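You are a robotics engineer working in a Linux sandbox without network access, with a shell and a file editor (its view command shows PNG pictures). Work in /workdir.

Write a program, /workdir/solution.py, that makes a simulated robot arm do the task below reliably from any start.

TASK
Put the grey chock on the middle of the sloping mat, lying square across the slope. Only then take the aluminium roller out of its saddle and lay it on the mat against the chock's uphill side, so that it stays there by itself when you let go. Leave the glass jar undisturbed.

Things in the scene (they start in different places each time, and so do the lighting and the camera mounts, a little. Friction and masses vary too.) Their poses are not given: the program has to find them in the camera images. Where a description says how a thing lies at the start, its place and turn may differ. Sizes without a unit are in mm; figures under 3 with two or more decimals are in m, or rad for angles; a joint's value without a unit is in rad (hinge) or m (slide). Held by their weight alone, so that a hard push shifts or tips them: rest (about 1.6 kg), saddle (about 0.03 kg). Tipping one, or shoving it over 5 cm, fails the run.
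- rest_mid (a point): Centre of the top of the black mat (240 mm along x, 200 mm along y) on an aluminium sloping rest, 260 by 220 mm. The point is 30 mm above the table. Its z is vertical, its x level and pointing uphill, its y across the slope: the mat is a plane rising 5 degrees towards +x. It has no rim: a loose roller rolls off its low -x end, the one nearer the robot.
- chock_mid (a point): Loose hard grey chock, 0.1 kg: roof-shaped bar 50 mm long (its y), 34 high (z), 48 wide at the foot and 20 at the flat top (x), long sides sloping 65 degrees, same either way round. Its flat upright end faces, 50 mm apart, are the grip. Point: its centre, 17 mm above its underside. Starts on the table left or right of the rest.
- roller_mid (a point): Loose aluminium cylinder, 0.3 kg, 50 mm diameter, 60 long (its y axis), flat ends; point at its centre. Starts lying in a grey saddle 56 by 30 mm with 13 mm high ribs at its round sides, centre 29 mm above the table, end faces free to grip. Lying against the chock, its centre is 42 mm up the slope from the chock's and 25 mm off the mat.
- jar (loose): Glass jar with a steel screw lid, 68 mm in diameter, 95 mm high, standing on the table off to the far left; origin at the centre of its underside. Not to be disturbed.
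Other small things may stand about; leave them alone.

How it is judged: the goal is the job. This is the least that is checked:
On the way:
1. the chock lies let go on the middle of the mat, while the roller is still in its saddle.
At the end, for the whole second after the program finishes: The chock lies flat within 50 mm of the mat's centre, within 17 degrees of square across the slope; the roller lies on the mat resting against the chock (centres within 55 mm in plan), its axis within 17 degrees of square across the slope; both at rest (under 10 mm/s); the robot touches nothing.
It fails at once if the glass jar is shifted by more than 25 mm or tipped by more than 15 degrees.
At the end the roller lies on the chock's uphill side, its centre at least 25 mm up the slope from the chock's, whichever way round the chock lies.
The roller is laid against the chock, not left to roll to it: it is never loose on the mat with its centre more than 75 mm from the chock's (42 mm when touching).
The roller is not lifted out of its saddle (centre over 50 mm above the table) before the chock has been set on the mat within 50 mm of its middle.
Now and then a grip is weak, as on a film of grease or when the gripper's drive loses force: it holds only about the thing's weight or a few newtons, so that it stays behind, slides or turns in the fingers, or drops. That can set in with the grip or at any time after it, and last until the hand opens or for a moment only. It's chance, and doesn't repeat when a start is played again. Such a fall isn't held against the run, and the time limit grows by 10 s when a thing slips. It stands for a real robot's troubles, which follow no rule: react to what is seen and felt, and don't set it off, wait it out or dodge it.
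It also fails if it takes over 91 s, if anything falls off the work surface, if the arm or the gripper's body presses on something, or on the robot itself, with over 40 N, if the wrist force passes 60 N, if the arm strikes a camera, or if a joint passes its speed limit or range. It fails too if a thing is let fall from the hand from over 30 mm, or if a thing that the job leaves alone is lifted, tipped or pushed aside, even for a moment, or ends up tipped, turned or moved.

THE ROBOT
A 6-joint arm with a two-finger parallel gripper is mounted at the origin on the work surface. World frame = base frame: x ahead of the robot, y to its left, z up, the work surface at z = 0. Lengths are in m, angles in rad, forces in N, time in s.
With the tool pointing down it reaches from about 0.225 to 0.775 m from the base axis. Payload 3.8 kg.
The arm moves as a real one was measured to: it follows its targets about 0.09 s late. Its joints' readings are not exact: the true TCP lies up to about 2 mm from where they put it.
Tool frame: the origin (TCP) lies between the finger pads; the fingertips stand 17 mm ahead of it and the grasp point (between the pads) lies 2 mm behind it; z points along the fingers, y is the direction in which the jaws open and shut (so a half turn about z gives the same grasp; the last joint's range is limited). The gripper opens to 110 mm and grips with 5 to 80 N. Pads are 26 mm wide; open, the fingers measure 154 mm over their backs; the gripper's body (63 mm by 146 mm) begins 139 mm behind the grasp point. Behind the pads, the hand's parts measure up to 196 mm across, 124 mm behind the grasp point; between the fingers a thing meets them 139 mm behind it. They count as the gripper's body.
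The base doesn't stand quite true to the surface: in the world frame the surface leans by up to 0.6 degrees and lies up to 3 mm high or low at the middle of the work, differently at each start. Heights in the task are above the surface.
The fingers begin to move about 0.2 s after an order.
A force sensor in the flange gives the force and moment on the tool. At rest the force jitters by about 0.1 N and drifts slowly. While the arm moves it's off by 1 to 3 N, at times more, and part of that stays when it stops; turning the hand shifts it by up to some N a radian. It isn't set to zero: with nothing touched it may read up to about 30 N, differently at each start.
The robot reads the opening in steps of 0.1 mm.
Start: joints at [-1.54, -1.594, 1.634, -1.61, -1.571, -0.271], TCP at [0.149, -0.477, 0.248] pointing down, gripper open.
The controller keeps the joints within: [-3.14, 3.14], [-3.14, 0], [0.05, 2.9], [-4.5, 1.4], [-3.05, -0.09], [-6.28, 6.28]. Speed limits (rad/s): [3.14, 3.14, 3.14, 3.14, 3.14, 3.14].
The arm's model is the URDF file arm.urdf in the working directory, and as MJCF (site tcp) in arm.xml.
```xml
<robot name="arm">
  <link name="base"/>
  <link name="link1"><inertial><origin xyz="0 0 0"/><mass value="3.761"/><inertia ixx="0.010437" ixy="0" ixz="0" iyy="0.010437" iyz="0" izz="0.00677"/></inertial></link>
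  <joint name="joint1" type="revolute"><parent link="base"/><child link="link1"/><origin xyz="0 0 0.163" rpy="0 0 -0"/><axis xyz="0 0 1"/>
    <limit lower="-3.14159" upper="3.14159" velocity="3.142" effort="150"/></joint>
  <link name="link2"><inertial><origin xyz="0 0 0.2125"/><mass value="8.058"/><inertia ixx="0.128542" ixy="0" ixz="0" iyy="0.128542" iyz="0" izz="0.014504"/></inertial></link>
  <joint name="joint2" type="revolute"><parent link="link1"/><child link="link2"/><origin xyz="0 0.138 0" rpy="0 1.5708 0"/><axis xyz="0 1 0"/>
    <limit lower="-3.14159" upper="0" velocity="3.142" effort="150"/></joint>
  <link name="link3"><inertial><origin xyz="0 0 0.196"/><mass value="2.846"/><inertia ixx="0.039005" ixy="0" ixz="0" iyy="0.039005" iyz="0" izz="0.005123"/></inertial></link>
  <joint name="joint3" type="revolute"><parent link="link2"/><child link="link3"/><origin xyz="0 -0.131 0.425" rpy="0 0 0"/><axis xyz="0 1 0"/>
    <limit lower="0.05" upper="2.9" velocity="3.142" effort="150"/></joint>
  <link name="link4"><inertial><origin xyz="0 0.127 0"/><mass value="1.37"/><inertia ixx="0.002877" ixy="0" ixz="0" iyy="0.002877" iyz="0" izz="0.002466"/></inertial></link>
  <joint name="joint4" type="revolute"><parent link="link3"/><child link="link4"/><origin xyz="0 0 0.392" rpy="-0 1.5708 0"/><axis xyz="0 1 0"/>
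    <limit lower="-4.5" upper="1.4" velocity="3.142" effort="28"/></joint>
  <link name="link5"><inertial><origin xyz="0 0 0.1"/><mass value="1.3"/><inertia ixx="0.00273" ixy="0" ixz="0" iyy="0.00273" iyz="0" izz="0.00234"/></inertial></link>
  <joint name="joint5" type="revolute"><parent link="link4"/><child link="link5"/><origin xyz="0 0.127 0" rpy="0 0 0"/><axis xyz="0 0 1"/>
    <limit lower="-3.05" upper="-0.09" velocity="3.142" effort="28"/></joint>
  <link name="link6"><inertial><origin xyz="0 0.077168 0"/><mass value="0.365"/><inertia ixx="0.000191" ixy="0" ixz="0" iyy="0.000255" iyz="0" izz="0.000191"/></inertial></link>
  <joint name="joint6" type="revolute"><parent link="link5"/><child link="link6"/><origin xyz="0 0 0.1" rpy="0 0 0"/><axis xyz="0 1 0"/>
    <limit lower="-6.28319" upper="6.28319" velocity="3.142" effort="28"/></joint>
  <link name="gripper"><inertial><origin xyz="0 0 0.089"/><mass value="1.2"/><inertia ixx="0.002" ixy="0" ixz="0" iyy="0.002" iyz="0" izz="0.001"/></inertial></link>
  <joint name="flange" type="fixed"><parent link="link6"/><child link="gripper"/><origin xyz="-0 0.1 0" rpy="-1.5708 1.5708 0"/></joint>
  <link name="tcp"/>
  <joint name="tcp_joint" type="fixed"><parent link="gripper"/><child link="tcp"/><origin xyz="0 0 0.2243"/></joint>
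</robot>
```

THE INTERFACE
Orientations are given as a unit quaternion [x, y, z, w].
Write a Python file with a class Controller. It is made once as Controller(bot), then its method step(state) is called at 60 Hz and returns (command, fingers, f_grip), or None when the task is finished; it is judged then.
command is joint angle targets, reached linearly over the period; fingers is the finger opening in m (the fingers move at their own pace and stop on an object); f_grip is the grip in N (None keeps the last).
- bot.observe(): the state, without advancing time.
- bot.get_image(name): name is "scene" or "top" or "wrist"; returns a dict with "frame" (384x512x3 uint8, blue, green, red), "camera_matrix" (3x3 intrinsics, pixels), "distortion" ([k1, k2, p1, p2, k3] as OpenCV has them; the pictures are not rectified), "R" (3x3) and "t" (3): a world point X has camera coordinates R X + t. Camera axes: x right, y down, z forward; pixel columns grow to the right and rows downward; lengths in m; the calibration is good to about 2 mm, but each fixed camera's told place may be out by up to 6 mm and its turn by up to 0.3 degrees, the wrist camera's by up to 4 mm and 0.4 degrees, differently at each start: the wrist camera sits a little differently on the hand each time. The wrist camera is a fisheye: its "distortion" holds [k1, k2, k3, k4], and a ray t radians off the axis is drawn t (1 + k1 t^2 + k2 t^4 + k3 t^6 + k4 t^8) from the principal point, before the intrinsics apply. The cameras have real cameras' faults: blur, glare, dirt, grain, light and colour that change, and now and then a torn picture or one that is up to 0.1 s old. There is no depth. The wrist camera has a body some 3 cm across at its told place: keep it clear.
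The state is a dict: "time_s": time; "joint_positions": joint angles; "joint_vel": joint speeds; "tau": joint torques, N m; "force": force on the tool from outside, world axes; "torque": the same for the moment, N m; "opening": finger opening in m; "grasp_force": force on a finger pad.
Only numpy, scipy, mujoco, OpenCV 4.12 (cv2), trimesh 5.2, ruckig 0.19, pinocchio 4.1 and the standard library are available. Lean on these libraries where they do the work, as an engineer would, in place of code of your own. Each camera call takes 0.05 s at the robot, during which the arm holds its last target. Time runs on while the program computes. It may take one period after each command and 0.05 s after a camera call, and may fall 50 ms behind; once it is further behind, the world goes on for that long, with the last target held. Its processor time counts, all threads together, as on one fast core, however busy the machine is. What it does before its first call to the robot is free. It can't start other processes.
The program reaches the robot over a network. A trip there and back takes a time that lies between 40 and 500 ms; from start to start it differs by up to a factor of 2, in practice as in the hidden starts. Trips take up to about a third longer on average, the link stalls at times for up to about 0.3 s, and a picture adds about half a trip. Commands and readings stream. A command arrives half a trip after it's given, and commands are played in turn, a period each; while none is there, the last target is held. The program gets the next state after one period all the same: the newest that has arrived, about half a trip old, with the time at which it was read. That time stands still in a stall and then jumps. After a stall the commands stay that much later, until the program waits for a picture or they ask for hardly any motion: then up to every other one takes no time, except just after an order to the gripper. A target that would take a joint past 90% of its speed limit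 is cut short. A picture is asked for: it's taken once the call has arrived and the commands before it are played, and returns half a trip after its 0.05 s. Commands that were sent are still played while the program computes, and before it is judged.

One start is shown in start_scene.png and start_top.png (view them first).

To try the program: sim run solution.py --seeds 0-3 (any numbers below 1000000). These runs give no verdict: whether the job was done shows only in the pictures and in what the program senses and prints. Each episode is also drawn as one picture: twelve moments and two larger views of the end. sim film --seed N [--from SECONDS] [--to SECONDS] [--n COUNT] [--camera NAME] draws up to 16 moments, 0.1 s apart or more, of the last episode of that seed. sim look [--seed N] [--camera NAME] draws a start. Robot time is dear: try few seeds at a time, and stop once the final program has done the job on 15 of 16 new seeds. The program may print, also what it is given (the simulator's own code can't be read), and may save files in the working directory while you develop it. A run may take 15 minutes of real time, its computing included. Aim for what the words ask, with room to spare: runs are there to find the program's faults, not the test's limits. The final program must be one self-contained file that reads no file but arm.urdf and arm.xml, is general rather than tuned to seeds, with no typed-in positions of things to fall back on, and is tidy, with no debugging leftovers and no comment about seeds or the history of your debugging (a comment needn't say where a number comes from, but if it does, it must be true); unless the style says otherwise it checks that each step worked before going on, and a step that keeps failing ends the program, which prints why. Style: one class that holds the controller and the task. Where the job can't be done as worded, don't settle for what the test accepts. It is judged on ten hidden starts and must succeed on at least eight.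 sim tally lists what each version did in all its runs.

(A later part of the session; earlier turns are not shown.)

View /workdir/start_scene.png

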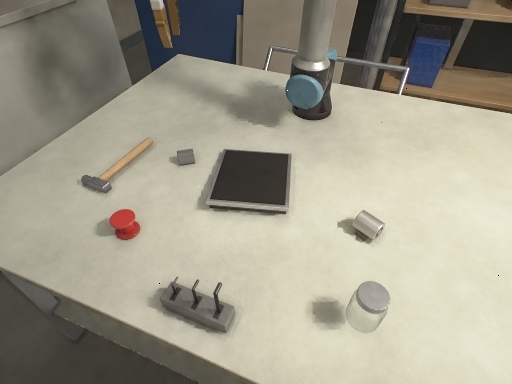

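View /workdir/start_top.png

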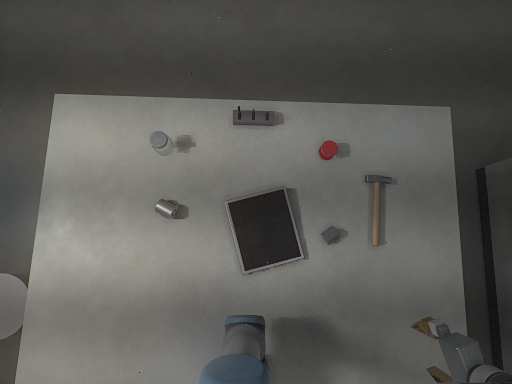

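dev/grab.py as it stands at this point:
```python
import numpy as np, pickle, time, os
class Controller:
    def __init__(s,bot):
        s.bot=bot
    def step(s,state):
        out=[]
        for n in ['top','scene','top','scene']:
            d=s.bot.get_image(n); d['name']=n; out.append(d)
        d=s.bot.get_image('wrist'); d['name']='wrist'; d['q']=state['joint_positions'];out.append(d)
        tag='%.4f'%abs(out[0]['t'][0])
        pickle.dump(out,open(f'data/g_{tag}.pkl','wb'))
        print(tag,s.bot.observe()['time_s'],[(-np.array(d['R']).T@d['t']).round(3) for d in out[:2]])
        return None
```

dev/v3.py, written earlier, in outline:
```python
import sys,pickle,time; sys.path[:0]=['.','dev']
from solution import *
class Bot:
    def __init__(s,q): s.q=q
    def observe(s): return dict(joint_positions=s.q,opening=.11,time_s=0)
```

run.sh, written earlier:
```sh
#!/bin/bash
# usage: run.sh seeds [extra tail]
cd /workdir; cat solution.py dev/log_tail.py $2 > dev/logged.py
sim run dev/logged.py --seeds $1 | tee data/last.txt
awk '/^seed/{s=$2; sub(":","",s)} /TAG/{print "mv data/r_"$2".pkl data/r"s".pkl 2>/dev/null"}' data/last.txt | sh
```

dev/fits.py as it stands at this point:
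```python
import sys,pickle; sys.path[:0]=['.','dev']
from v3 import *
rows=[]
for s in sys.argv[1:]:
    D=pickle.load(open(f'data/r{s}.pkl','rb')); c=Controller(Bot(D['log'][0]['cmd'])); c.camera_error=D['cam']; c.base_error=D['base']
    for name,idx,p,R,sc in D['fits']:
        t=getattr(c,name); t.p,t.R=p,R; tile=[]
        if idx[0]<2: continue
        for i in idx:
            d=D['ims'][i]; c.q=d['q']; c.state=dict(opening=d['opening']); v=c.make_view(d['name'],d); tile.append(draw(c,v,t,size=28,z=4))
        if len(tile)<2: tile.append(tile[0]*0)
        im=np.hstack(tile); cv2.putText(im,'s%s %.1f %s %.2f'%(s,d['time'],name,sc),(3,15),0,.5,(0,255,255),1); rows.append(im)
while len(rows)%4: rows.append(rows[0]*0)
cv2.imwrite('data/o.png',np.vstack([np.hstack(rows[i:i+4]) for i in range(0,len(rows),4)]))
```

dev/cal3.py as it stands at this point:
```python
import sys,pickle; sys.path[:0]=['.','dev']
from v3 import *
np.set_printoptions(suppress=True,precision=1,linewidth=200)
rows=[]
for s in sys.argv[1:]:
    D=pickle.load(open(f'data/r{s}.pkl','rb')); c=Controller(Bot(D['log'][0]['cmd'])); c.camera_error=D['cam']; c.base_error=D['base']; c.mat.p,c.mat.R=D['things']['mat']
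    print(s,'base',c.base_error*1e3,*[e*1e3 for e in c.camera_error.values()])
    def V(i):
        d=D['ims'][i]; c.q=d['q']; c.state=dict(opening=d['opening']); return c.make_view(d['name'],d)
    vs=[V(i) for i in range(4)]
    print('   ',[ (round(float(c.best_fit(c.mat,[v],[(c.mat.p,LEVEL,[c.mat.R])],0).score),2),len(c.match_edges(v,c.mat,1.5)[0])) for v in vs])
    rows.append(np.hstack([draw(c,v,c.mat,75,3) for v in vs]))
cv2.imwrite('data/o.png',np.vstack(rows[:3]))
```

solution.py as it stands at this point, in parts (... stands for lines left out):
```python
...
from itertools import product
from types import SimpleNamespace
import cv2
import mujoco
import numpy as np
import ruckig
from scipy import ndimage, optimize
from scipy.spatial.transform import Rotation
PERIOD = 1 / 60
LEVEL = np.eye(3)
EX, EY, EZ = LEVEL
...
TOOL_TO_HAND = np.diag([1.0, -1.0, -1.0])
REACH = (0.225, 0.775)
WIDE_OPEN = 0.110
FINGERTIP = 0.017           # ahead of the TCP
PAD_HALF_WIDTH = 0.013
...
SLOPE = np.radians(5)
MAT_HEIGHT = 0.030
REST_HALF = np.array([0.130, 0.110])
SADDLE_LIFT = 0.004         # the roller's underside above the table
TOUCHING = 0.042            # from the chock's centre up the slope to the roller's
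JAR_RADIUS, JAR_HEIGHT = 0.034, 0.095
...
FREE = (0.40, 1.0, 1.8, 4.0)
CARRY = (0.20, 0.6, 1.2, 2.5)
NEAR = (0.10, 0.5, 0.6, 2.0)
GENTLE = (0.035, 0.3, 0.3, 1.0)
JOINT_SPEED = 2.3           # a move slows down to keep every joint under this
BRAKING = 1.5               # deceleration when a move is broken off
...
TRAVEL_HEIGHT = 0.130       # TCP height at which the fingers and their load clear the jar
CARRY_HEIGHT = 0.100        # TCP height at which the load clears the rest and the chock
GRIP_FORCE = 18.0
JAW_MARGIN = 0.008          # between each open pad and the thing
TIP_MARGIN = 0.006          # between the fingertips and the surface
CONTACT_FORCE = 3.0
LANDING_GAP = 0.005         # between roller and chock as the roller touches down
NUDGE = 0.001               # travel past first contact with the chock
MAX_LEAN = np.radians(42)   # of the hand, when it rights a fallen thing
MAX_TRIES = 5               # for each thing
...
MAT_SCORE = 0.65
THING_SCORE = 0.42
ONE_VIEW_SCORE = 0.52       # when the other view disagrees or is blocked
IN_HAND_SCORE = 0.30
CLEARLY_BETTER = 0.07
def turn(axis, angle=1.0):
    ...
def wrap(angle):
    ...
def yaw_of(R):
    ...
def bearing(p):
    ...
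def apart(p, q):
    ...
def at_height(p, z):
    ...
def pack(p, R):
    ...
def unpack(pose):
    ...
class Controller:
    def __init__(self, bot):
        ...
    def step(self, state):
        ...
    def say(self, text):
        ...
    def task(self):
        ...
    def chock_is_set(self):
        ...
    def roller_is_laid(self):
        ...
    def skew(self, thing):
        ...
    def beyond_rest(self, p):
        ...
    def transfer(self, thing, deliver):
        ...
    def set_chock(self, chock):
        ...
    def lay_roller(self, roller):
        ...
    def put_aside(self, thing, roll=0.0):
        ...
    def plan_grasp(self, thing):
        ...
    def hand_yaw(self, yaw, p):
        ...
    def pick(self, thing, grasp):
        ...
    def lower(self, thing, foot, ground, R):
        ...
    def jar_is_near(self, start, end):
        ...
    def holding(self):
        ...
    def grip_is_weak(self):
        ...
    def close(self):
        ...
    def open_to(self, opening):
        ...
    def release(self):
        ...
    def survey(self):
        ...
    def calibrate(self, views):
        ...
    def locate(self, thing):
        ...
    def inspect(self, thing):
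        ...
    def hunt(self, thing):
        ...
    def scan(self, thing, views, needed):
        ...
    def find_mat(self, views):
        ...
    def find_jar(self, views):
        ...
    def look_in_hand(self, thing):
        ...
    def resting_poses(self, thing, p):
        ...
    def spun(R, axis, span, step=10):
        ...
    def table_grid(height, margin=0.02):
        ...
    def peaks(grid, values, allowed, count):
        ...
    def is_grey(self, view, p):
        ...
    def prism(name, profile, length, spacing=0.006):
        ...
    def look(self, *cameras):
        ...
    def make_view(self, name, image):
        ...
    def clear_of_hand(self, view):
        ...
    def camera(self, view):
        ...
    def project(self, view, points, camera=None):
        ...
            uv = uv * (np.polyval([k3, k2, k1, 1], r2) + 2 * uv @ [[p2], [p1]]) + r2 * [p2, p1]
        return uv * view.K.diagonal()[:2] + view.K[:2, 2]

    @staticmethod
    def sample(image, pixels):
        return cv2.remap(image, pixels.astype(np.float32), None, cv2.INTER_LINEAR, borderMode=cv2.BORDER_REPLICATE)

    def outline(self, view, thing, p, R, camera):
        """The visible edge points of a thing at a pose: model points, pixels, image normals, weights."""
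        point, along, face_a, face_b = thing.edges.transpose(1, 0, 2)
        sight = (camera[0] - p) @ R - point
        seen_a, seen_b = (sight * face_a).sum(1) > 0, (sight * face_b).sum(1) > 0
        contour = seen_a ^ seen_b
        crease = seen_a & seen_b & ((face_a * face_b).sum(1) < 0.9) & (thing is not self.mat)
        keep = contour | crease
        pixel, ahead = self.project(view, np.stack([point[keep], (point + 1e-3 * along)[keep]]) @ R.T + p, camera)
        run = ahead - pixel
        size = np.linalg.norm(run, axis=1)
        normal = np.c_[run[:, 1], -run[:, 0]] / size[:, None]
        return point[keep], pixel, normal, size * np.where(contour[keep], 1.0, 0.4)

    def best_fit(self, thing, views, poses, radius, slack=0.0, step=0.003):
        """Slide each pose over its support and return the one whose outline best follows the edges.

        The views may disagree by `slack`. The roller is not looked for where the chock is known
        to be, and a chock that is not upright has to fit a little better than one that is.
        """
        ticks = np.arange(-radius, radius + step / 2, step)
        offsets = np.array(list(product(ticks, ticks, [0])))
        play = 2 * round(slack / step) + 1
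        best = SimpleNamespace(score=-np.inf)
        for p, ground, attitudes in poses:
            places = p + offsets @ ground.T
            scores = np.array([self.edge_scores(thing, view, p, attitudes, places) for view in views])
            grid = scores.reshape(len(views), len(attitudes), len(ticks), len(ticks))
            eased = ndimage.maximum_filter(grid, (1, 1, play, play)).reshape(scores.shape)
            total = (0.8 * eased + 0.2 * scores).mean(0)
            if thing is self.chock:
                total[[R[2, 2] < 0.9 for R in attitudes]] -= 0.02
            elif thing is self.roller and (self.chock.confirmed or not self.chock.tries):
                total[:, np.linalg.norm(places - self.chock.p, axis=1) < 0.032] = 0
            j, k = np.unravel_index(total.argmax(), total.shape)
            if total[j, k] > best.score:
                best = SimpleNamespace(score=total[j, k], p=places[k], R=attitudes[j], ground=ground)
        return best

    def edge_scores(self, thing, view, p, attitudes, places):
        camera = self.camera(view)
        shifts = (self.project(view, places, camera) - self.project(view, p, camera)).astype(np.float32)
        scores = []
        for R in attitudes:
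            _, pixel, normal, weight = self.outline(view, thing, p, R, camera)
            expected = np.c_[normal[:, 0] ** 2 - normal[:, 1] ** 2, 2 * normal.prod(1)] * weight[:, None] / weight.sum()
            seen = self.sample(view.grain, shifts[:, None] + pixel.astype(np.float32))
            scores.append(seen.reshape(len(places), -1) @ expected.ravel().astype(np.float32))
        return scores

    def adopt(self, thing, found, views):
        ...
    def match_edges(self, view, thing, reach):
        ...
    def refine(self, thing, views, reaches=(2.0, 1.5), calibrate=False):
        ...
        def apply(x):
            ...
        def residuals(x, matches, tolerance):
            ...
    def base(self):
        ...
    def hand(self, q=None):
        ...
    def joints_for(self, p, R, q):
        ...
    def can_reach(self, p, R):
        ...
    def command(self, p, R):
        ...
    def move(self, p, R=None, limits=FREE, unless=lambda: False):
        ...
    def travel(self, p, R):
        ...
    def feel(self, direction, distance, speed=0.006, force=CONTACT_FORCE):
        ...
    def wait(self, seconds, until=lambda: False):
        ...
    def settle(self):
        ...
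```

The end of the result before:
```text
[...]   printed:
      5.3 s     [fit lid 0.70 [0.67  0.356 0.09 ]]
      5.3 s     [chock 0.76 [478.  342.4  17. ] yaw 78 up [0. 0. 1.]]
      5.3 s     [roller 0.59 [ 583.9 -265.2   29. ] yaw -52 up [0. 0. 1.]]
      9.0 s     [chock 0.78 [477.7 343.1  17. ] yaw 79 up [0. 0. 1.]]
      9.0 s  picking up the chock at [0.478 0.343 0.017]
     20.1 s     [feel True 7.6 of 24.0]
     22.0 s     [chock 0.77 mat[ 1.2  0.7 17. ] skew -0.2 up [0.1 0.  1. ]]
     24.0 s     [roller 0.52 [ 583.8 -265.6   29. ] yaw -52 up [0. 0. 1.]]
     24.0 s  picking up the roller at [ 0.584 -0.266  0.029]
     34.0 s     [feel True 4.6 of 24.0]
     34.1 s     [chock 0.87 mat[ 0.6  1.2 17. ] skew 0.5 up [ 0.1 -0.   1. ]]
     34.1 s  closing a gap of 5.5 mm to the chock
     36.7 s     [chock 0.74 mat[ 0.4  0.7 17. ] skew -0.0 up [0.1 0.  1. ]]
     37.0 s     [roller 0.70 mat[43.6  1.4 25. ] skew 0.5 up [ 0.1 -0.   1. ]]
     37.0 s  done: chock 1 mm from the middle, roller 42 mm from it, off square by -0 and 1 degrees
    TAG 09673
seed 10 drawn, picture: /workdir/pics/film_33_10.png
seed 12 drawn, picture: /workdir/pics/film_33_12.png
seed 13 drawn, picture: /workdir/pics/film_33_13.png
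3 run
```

```bash
cd /workdir; md5sum solution.py; sim run solution.py --seeds 100-103 | tee data/final1.txt
```

```bash
cd /workdir; sim run solution.py --seeds 104-107 | tee data/final2.txt
```

```text
5bb8525f62caacbc8bc97e35f6ebf342  solution.py
seed 100: ran (36.48 s, 1.03 s of it while the program computed)
  peaks (forces smoothed over 0.04 s; joint_speed as a share of its limit): {'wrist_N': 16.39, 'joint_speed': 0.62}
  printed:
      8.4 s  picking up the chock at [ 0.614 -0.351  0.017]
     22.0 s  picking up the roller at [0.624 0.273 0.029]
     32.0 s  closing a gap of 5.3 mm to the chock
     34.8 s  done: chock 5 mm from the middle, roller 43 mm from it, off square by -1 and -0 degrees
seed 101: ran (39.88 s, 1.03 s of it while the program computed)
  peaks (forces smoothed over 0.04 s; joint_speed as a share of its limit): {'wrist_N': 21.44, 'joint_speed': 0.56}
  printed:
      8.7 s  picking up the chock at [0.434 0.222 0.017]
     23.4 s  picking up the roller at [ 0.534 -0.215  0.029]
     34.7 s  closing a gap of 5.3 mm to the chock
     38.0 s  done: chock 6 mm from the middle, roller 41 mm from it, off square by -0 and -1 degrees
seed 102: ran (61.43 s, 1.72 s of it while the program computed)
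  peaks (forces smoothed over 0.04 s; joint_speed as a share of its limit): {'wrist_N': 23.0, 'joint_speed': 0.73}
  printed:
      8.4 s  picking up the chock at [0.543 0.277 0.017]
     23.5 s  picking up the roller at [ 0.58  -0.296  0.029]
     34.0 s  closing a gap of 5.0 mm to the chock
     38.0 s  picking up the roller at [ 0.595 -0.003  0.059]
     46.8 s  closing a gap of 5.0 mm to the chock
     50.5 s  the chock is not at [0.565 0.002]
     59.6 s  done: chock 4 mm from the middle, roller 39 mm from it, off square by -1 and 1 degrees
seed 103: ran (60.56 s, 1.07 s of it while the program computed)
  peaks (forces smoothed over 0.04 s; joint_speed as a share of its limit): {'wrist_N': 20.2, 'joint_speed': 0.73}
  printed:
      8.9 s  picking up the chock at [ 0.461 -0.281  0.017]
     11.9 s  the grip is weak: gripping afresh
     24.8 s  picking up the roller at [0.636 0.349 0.029]
     28.2 s  the fingers closed to 1 mm: no proper grip
     30.4 s  picking up the roller at [0.612 0.364 0.025]
     39.4 s  the roller has moved in the fingers
     43.0 s  closing a gap of 4.5 mm to the chock
     46.1 s  picking up the roller at [0.7   0.054 0.059]
     55.7 s  closing a gap of 5.0 mm to the chock
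     58.7 s  done: chock 7 mm from the middle, roller 43 mm from it, off square by 2 and 2 degrees
seed 100 drawn, picture: /workdir/pics/film_37_100.png
seed 101 drawn, picture: /workdir/pics/film_37_101.png
seed 102 drawn, picture: /workdir/pics/film_37_102.png
seed 103 drawn, picture: /workdir/pics/film_37_103.png
4 run
```

```text
seed 104: ran (40.03 s, 1.03 s of it while the program computed)
  peaks (forces smoothed over 0.04 s; joint_speed as a share of its limit): {'wrist_N': 19.92, 'joint_speed': 0.73}
  printed:
      8.6 s  picking up the chock at [ 0.538 -0.263  0.017]
     23.5 s  picking up the roller at [0.506 0.294 0.029]
     35.0 s  closing a gap of 4.9 mm to the chock
     38.1 s  done: chock 2 mm from the middle, roller 42 mm from it, off square by -0 and -0 degrees
seed 105: ran (39.86 s, 1.12 s of it while the program computed)
  peaks (forces smoothed over 0.04 s; joint_speed as a share of its limit): {'wrist_N': 16.93, 'joint_speed': 0.56}
  printed:
      8.5 s  picking up the chock at [0.399 0.318 0.017]
     24.1 s  picking up the roller at [ 0.647 -0.302  0.029]
     34.9 s  closing a gap of 5.7 mm to the chock
     38.0 s  done: chock 5 mm from the middle, roller 41 mm from it, off square by -0 and 1 degrees
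seed 106: ran (38.28 s, 1.12 s of it while the program computed)
  peaks (forces smoothed over 0.04 s; joint_speed as a share of its limit): {'wrist_N': 18.69, 'joint_speed': 0.56}
  printed:
      7.9 s  picking up the chock at [ 0.527 -0.223  0.017]
     22.4 s  picking up the roller at [0.504 0.281 0.029]
     33.6 s  closing a gap of 6.0 mm to the chock
     36.6 s  done: chock 3 mm from the middle, roller 42 mm from it, off square by 0 and 1 degrees
seed 107: ran (39.68 s, 1.08 s of it while the program computed)
  peaks (forces smoothed over 0.04 s; joint_speed as a share of its limit): {'wrist_N': 19.16, 'joint_speed': 0.56}
  printed:
      8.7 s  picking up the chock at [0.474 0.264 0.017]
     23.0 s  picking up the roller at [ 0.595 -0.342  0.029]
     34.6 s  closing a gap of 5.4 mm to the chock
     37.9 s  done: chock 4 mm from the middle, roller 44 mm from it, off square by -1 and -2 degrees
seed 104 drawn, picture: /workdir/pics/film_41_104.png
seed 105 drawn, picture: /workdir/pics/film_41_105.png
seed 106 drawn, picture: /workdir/pics/film_41_106.png
seed 107 drawn, picture: /workdir/pics/film_41_107.png
4 run
```

```bash
cd /workdir; sim film --seed 103 --from 24 --to 31 --n 12 --camera scene; dev/run.sh 102,103; python dev/fits.py 102 103
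```

View /workdir/data/o.png

```text
picture: /workdir/pics/part_5_103.png
seed 102: stopped at 91.01 s: out of time (91.01 s, 1.83 s of it while the program computed)
  peaks (forces smoothed over 0.04 s; joint_speed as a share of its limit): {'wrist_N': 22.95, 'joint_speed': 0.73}
  printed:
      5.5 s     [fit lid 0.72 [0.71 0.3  0.09]]
      5.5 s     [chock 0.72 [542.4 277.9  17. ] yaw -10 up [0. 0. 1.]]
      5.5 s     [roller 0.58 [ 580.6 -294.4   29. ] yaw 4 up [0. 0. 1.]]
      8.3 s     [chock 0.73 [543.2 277.5  17. ] yaw -8 up [0. 0. 1.]]
      8.3 s  picking up the chock at [0.543 0.277 0.017]
     19.4 s     [feel True 7.4 of 24.0]
     21.4 s     [chock 0.67 mat[-0.8  0.4 17. ] skew -0.1 up [0.1 0.  1. ]]
     23.5 s     [roller 0.54 [ 579.7 -296.6   29. ] yaw 4 up [0. 0. 1.]]
     23.5 s  picking up the roller at [ 0.58  -0.297  0.029]
     33.9 s     [feel True 3.6 of 24.0]
     34.0 s  closing a gap of 5.0 mm to the chock
     36.7 s     [fit chock 0.36 [0.558 0.003 0.048]]
     36.7 s     [fit chock 0.36 [0.558 0.003 0.048]]
     37.6 s     [chock 0.49 mat[16.9  0.  17. ] skew -0.4 up [0.1 0.  1. ]]
     38.0 s     [roller 0.45 mat[47.9 -1.2 25. ] skew -1.6 up [0.1 0.  1. ]]
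     38.0 s  picking up the roller at [ 0.595 -0.003  0.059]
     46.8 s     [feel True 5.7 of 24.0]
     46.9 s  closing a gap of 5.0 mm to the chock
     49.5 s     [fit chock 0.37 [0.582 0.006 0.05 ]]
     49.5 s     [fit chock 0.37 [0.582 0.006 0.05 ]]
     50.5 s     [fit chock 0.42 [0.561 0.003 0.048]]
     50.5 s     [chock 0.42 mat[14.   1.6 17. ] skew 4.7 up [ 0.1 -0.   1. ]]
     50.8 s     [roller 0.46 mat[44.6 -0.  25. ] skew 7.8 up [ 0.1 -0.   1. ]]
     50.8 s  picking up the roller at [ 0.592 -0.001  0.059]
     59.7 s     [feel True 5.6 of 24.0]
     59.8 s  closing a gap of 5.0 mm to the chock
     62.4 s     [fit chock 0.37 [0.558 0.002 0.048]]
     62.4 s     [fit chock 0.37 [0.558 0.002 0.048]]
     63.4 s     [fit chock 0.38 [0.561 0.001 0.048]]
     63.4 s     [fit chock 0.38 [0.561 0.001 0.048]]
     63.4 s  the chock is not at [0.562 0.004]
     65.8 s     [chock 0.53 mat[10.7  1.1 17. ] skew 0.7 up [-0.1 -0.  -1. ]]
     70.8 s     [chock 0.40 mat[11.1 -0.7 17. ] skew -1.2 up [-0.1  0.  -1. ]]
     72.2 s     [roller 0.50 mat[40.2  6.  25. ] skew 1.4 up [ 0.1 -0.   1. ]]
     72.2 s  the chock has shifted: taking the roller off the mat first
     72.2 s  picking up the roller at [0.588 0.005 0.058]
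     82.9 s     [feel True 4.1 of 24.0]
     84.9 s     [roller 0.55 [542.3 277.8  25. ] yaw -65 up [0. 0. 1.]]
     84.9 s  picking up the chock at [0.559 0.002 0.048]
     88.7 s     [feel False 14.0 of 14.0]
    TAG 01041
seed 103: ran (59.88 s, 1.05 s of it while the program computed)
  peaks (forces smoothed over 0.04 s; joint_speed as a share of its limit): {'wrist_N': 19.96, 'joint_speed': 0.73}
  printed:
      5.5 s     [fit lid 0.56 [0.734 0.336 0.09 ]]
      5.5 s     [chock 0.76 [ 462.2 -280.7   17. ] yaw 19 up [0. 0. 1.]]
      5.5 s     [roller 0.51 [632.1 344.9  29. ] yaw -13 up [0. 0. 1.]]
      8.8 s     [chock 0.68 [ 461.5 -281.    17. ] yaw 18 up [0. 0. 1.]]
      8.8 s  picking up the chock at [ 0.462 -0.281  0.017]
     11.8 s  the grip is weak: gripping afresh
     20.8 s     [feel True 5.1 of 24.0]
     22.7 s     [chock 0.82 mat[-2.1 -0.4 17. ] skew 1.1 up [ 0.1 -0.   1. ]]
     24.7 s     [roller 0.58 [636.1 349.3  29. ] yaw -2 up [0. 0. 1.]]
     24.7 s  picking up the roller at [0.636 0.349 0.029]
     28.1 s  the fingers closed to 1 mm: no proper grip
     30.3 s     [roller 0.45 [612.7 364.8  25. ] yaw 1 up [0. 0. 1.]]
     30.3 s  picking up the roller at [0.613 0.365 0.025]
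     33.3 s     [feel False 14.0 of 14.0]
     39.1 s     [roller 0.37 inhand [10.5  0.  -4.7] turn 1 up [ 0.1 -0.   1. ]]
     39.1 s  the roller has moved in the fingers
     42.7 s     [feel True 5.1 of 49.5]
     42.8 s     [chock 0.43 mat[-1.9  1.  17. ] skew 0.2 up [ 0.1 -0.   1. ]]
     42.8 s  closing a gap of 4.8 mm to the chock
     45.5 s     [chock 0.70 mat[-2.6  0.4 17. ] skew 1.8 up [ 0.1 -0.   1. ]]
     45.9 s     [roller 0.80 mat[47.5  7.8 25. ] skew 15.9 up [ 0.1 -0.   1. ]]
     45.9 s  picking up the roller at [0.7   0.054 0.059]
     54.9 s     [feel True 2.7 of 24.0]
     55.0 s     [chock 0.64 mat[-2.8  1.3 17. ] skew 0.8 up [ 0.1 -0.   1. ]]
     55.0 s  closing a gap of 5.3 mm to the chock
     57.7 s     [chock 0.68 mat[-6.5  0.3 17. ] skew 2.2 up [ 0.1 -0.   1. ]]
     58.0 s     [roller 0.76 mat[38.1  1.5 25. ] skew 3.0 up [ 0.1 -0.   1. ]]
     58.0 s  done: chock 8 mm from the middle, roller 44 mm from it, off square by 2 and 3 degrees
    TAG 05830
seed 102 drawn, picture: /workdir/pics/film_43_102.png
seed 103 drawn, picture: /workdir/pics/film_43_103.png
2 run
Traceback (most recent call last):
  File "/workdir/dev/fits.py", line 14, in <module>
    cv2.imwrite('data/o.png',np.vstack([np.hstack(rows[i:i+4]) for i in range(0,len(rows),4)]))
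                             ~~~~~~~~~^^^^^^^^^^^^^^^^^^^^^^^^^^^^^^^^^^^^^^^^^^^^^^^^^^^^^^^^
ValueError: all the input array dimensions except for the concatenation axis must match exactly, but along dimension 1, the array at index 0 has size 1792 and the array at index 2 has size 2016
```

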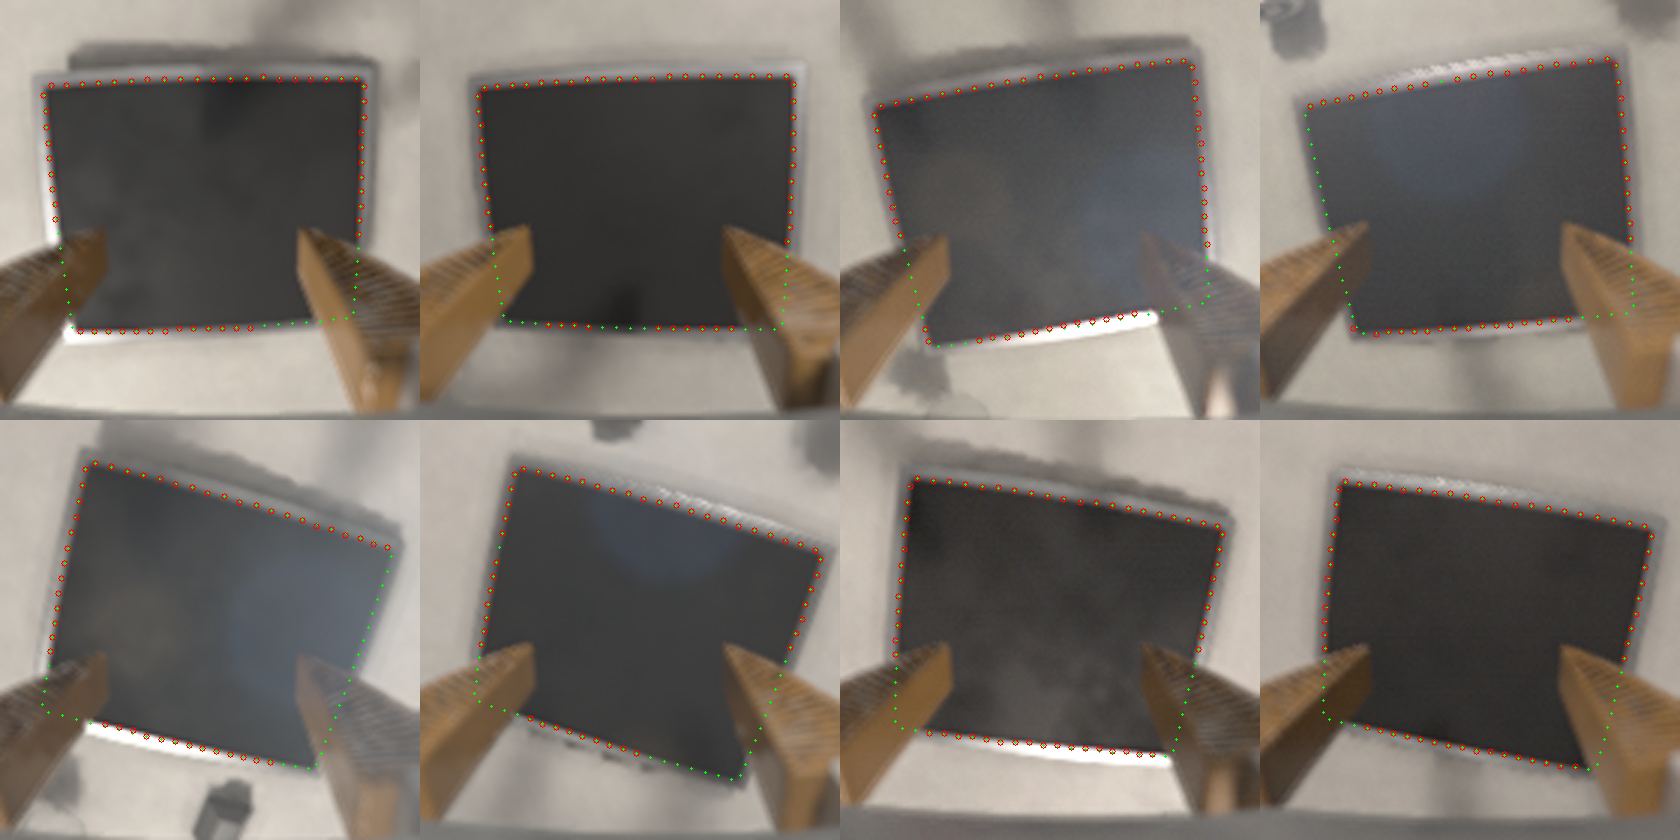

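```bash
cd /workdir; sed -i 's/for i in idx:/for i in idx[:2]:/; s/if idx\[0\]<2: continue/if idx[0]<2 and name=="chock" or D["ims"][idx[0]]["time"]>52: continue/' dev/fits.py; python dev/fits.py 102 103
```

View /workdir/data/o.png

View /workdir/pics/part_5_103.png

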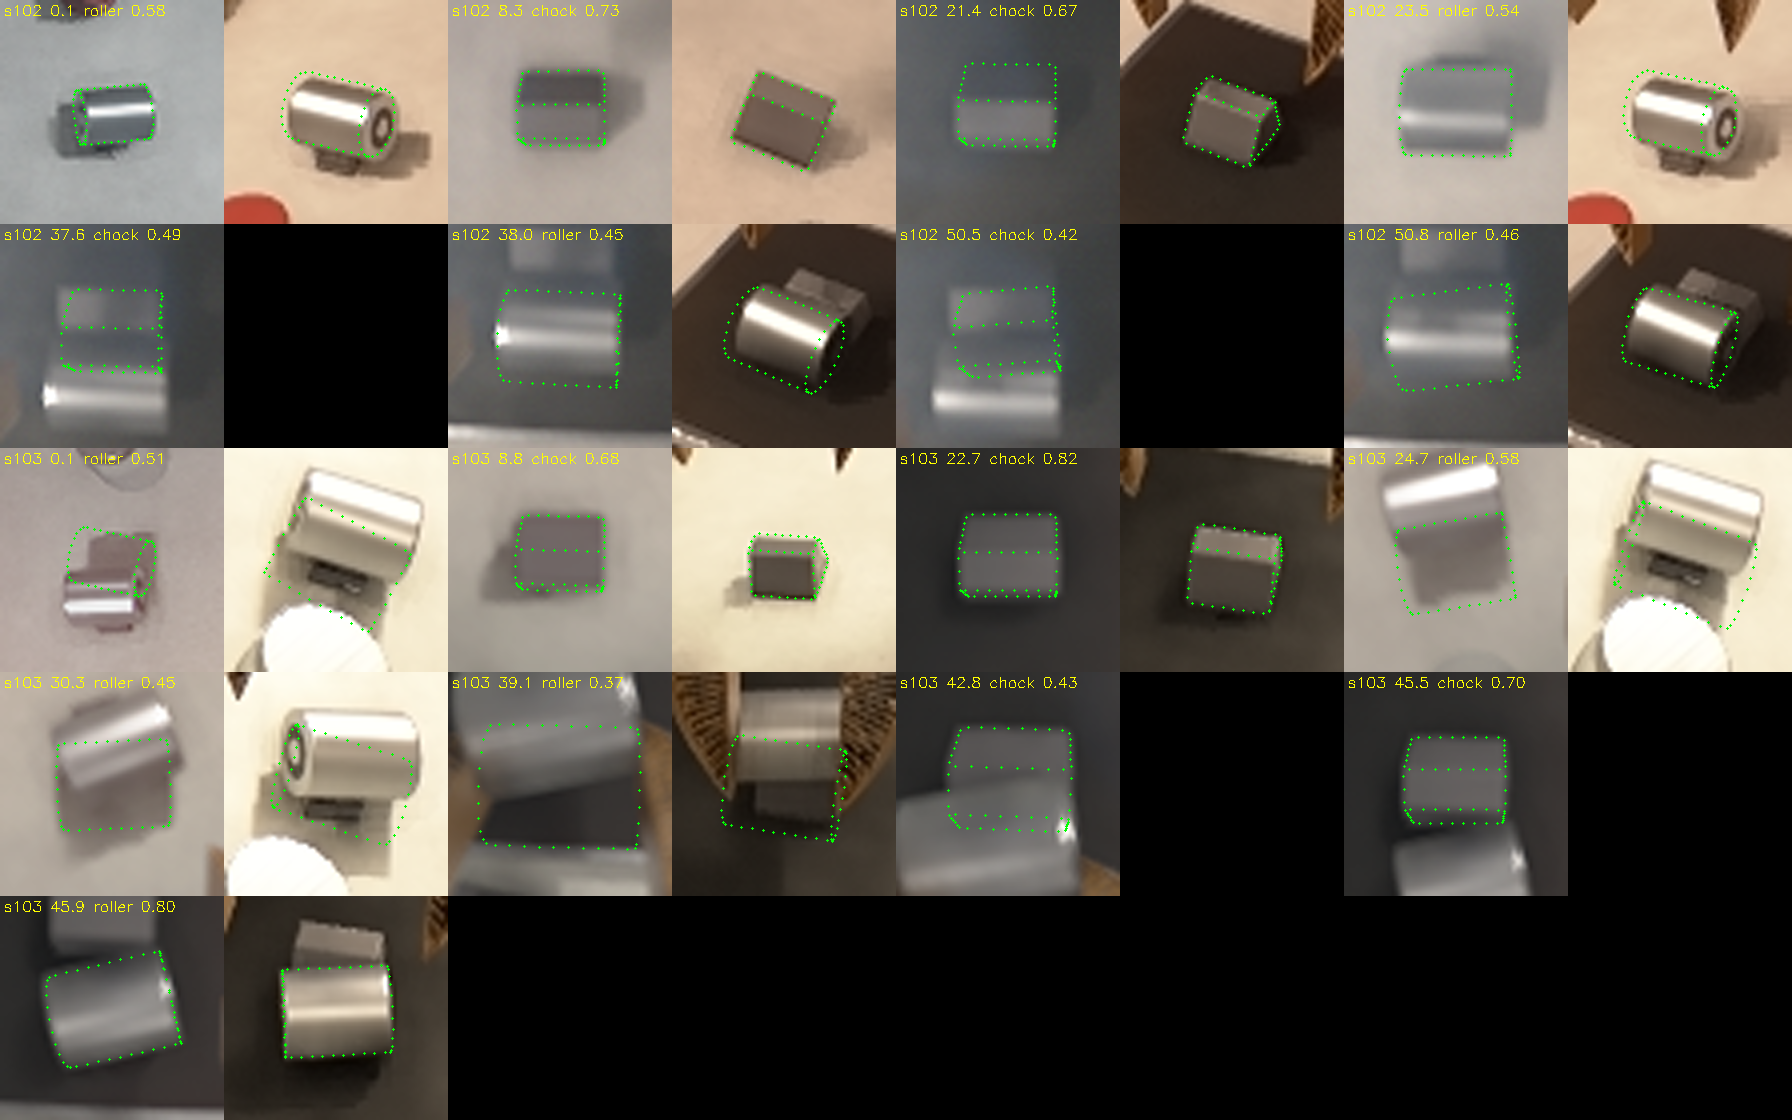

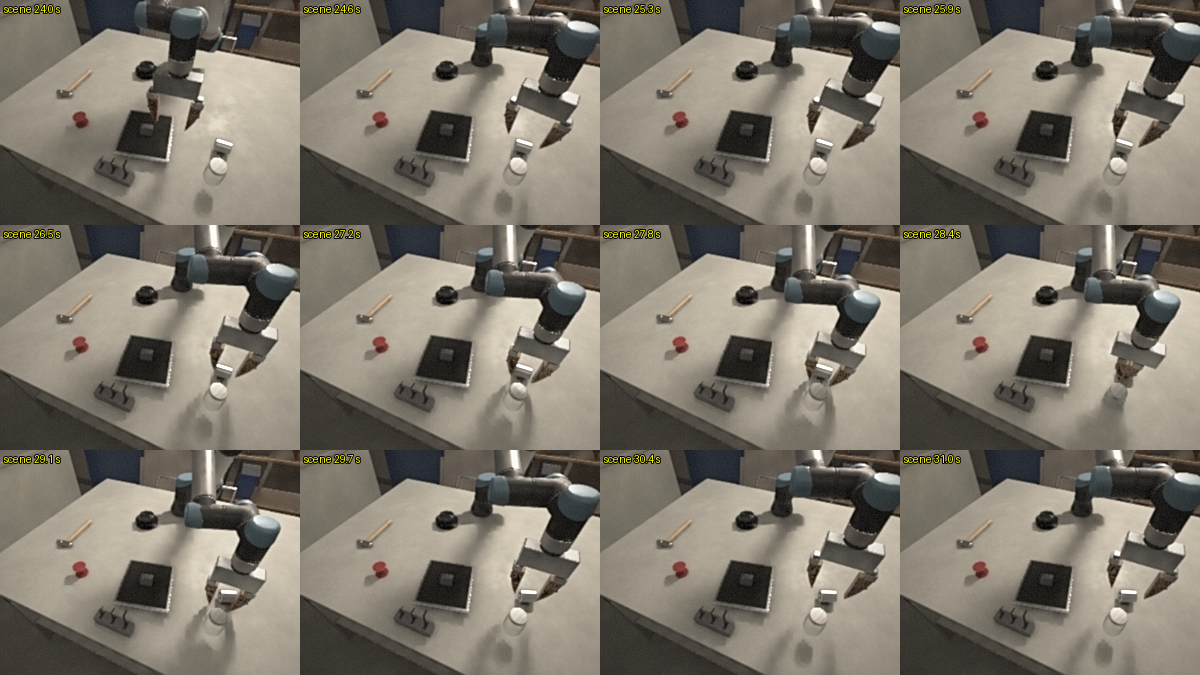

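```bash
cd /workdir; cat > dev/grab.py <<'E'
import numpy as np, pickle
class Controller:
    def __init__(s,bot): s.bot=bot
    def step(s,state):
        out=[dict(s.bot.get_image(n),name=n,q=state['joint_positions']) for n in ['top','scene']]
        tag='%05d'%(abs(out[0]['t'][0])*1e6%1e5)
        pickle.dump(out+[0,0,out[0]],open(f'data/h{tag}.pkl','wb'))
E
sim run dev/grab.py --seeds 20-43 | tail -1
python - <<'E'
s=open('solution.py').read()
def rep(a,b):
    global s
    assert s.count(a)==1,(s.count(a),a)
    s=s.replace(a,b)
a=s.index("    def outline(self"); b=s.index("    def best_fit(self")
s=s[:a]+'''    def outline(self, view, thing, p, R, camera, stripes=False):
        """The visible edge points of a thing at a pose: model points, pixels, image normals, weights.

        `stripes` adds points on round faces, whose shading runs in lines along the axis. That
        tells the roller from its shadow, which has much the same outline.
        """
        point, along, face_a, face_b = thing.edges.transpose(1, 0, 2)
        sight = (camera[0] - p) @ R - point
        seen_a, seen_b = (sight * face_a).sum(1) > 0, (sight * face_b).sum(1) > 0
        contour = seen_a ^ seen_b
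        marked = ((face_a * face_b).sum(1) < 0.9) | (stripes & (np.arange(len(point)) % 3 == 0))
        keep = contour | (seen_a & seen_b & marked & (thing is not self.mat))
        pixel, ahead = self.project(view, np.stack([point[keep], (point + 1e-3 * along)[keep]]) @ R.T + p, camera)
        run = ahead - pixel
        size = np.linalg.norm(run, axis=1)
        normal = np.c_[run[:, 1], -run[:, 0]] / size[:, None]
        return point[keep], pixel, normal, size * np.where(contour[keep], 1.0, 0.4)

'''+s[b:]
rep("self.outline(view, thing, p, R, camera)\n            expected","self.outline(view, thing, p, R, camera, stripes=thing is self.roller)\n            expected")
open('solution.py','w').write(s)
E
cat > dev/rol.py <<'E'
import sys,pickle; sys.path[:0]=['.','dev']
from v3 import *
np.set_printoptions(suppress=True,precision=1,linewidth=200)
for s in sys.argv[1:]:
    D=pickle.load(open(f'data/r{s}.pkl','rb')); c=Controller(Bot(D['log'][0]['cmd'])); c.camera_error=D['cam']; c.base_error=D['base']; c.mat.p,c.mat.R=D['things']['mat']; c.chock.tries=1
    def V(i):
        d=D['ims'][i]; c.q=d['q']; c.state=dict(opening=d['opening']); return c.make_view(d['name'],d)
    t=c.roller; ol=c.outline
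    for name,idx,p,R,sc in D['fits']:
        if name!='roller' or p[2]>.07 : continue
        vs=[V(i) for i in idx]; out=[]
        for st in (False,True):
            c.outline=(lambda *a,**k: ol(*a,**k)) if st else (lambda *a,**k: ol(*a))
            pose=c.resting_poses(t,p)[0]
            f=c.best_fit(t,vs,[pose],.048,slack=.003)
            far=max(c.best_fit(t,vs,[(f.p+turn(EZ,yaw_of(f.R))@[sg*.033,0,0],f.ground,pose[2])],.015,slack=.003).score for sg in(-1,1))
            out.append('%s %.2f far %.2f'%((f.p-p)[:2]*1e3,f.score,far))
        print(s,'%5.1f'%D['ims'][idx[0]]['time'],'mat' if p[2]>.04 else '   ',*['%-28s'%o for o in out])
E
OMP_NUM_THREADS=1 python dev/rol.py 0 1 2 3 5 7 8 9 10 12 13 102 103
```

```text
24 run
0   0.1     [0. 0.] 0.58 far 0.45        [0. 0.] 0.53 far 0.41       
0  25.3     [0. 0.] 0.54 far 0.40        [0. 0.] 0.47 far 0.36       
0  40.7 mat [ 0.8 -0.2] 0.76 far 0.38    [ 0.8 -0.2] 0.66 far 0.33   
1   0.1     [0. 0.] 0.67 far 0.39        [0. 0.] 0.56 far 0.36       
1  23.1     [0. 0.] 0.59 far 0.30        [0. 0.] 0.47 far 0.23       
1  37.4 mat [3.7 1. ] 0.73 far 0.53      [3.7 1. ] 0.66 far 0.47     
2   0.1     [0. 3.] 0.63 far 0.37        [0. 3.] 0.56 far 0.35       
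2  84.3     [0. 0.] 0.60 far 0.33        [0. 0.] 0.50 far 0.33       
2  99.1 mat [-2.1  0.5] 0.67 far 0.39    [-2.1  0.5] 0.55 far 0.34   
3   0.1     [0. 0.] 0.69 far 0.40        [0. 0.] 0.61 far 0.39       
3  23.5     [0. 0.] 0.61 far 0.36        [0. 3.] 0.50 far 0.34       
3  36.6     [0. 0.] 0.61 far 0.37        [0. 0.] 0.55 far 0.39       
3  39.6     [3. 0.] 0.62 far 0.34        [3. 3.] 0.53 far 0.34       
3  54.3 mat [3.8 0.2] 0.74 far 0.60      [3.8 0.2] 0.65 far 0.49     
5   0.1     [0. 0.] 0.61 far 0.46        [0. 0.] 0.55 far 0.41       
5  22.8     [0. 0.] 0.64 far 0.38        [0. 0.] 0.57 far 0.37       
5  38.5     [3. 0.] 0.46 far 0.28        [0. 0.] 0.42 far 0.30       
5  41.9     [0. 0.] 0.52 far 0.30        [0. 0.] 0.45 far 0.29       
5  59.2 mat [ 3.8 -0.5] 0.68 far 0.38    [ 0.8 -0.1] 0.64 far 0.37   
7   0.1     [0. 0.] 0.61 far 0.39        [0. 0.] 0.55 far 0.37       
7  23.9     [0. 0.] 0.54 far 0.42        [0. 0.] 0.50 far 0.38       
7  37.5 mat [ 0.8 -0.1] 0.67 far 0.36    [ 0.8 -0.1] 0.60 far 0.34   
8   0.1     [0. 0.] 0.59 far 0.38        [0. 0.] 0.53 far 0.35       
8  24.6     [0. 0.] 0.54 far 0.35        [0. 0.] 0.48 far 0.33       
8  38.2 mat [3.7 0.6] 0.76 far 0.56      [3.7 0.6] 0.66 far 0.47     
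9   0.1     [0. 0.] 0.58 far 0.42        [0. 0.] 0.53 far 0.38       
9  24.3     [3. 0.] 0.57 far 0.33        [3. 0.] 0.47 far 0.31       
9  36.9 mat [0.8 0.1] 0.71 far 0.46      [0.8 0.1] 0.59 far 0.41     
10   0.1     [0. 0.] 0.59 far 0.42        [0. 0.] 0.54 far 0.38       
10  22.4     [0. 0.] 0.53 far 0.39        [0. 0.] 0.48 far 0.37       
10  35.7 mat [ 0.8 -0.2] 0.70 far 0.41    [ 0.8 -0.2] 0.65 far 0.41   
12   0.1     [0. 0.] 0.53 far 0.30        [0. 0.] 0.48 far 0.30       
12  24.3     [0. 0.] 0.58 far 0.24        [0. 0.] 0.49 far 0.24       
12  39.5 mat [ 0.8 -0.2] 0.71 far 0.43    [ 0.8 -0.2] 0.63 far 0.39   
13   0.1     [0. 0.] 0.58 far 0.44        [0. 0.] 0.51 far 0.38       
13  24.0     [0. 0.] 0.52 far 0.41        [-3.  6.] 0.46 far 0.38     
13  37.0 mat [-2.2  0.3] 0.71 far 0.44    [ 3.8 -0.5] 0.63 far 0.38   
102   0.1     [0. 0.] 0.58 far 0.33        [0. 0.] 0.54 far 0.34       
102  23.5     [0. 3.] 0.54 far 0.32        [0. 3.] 0.48 far 0.30       
102  38.0 mat [-11.1   1.4] 0.56 far 0.47  [-8.1  1. ] 0.52 far 0.40   
102  50.8 mat [-8.1  1. ] 0.53 far 0.48    [-8.1  1. ] 0.48 far 0.41   
102  72.2 mat [-2.2  0.3] 0.54 far 0.45    [-2.2  0.3] 0.47 far 0.38   
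102  84.9     [0. 3.] 0.55 far 0.44        [0. 3.] 0.46 far 0.35       
103   0.1     [-36.   6.] 0.52 far 0.52    [-36.   6.] 0.46 far 0.43   
103  24.7     [-3.  0.] 0.58 far 0.50      [-3.  0.] 0.46 far 0.43     
103  30.3     [-24.   3.] 0.51 far 0.50    [-24.   3.] 0.47 far 0.38   
103  45.9 mat [0.8 0.2] 0.80 far 0.55      [0.8 0.2] 0.69 far 0.46     
103  58.0 mat [0.8 0.2] 0.76 far 0.54      [0.8 0.2] 0.66 far 0.44
```

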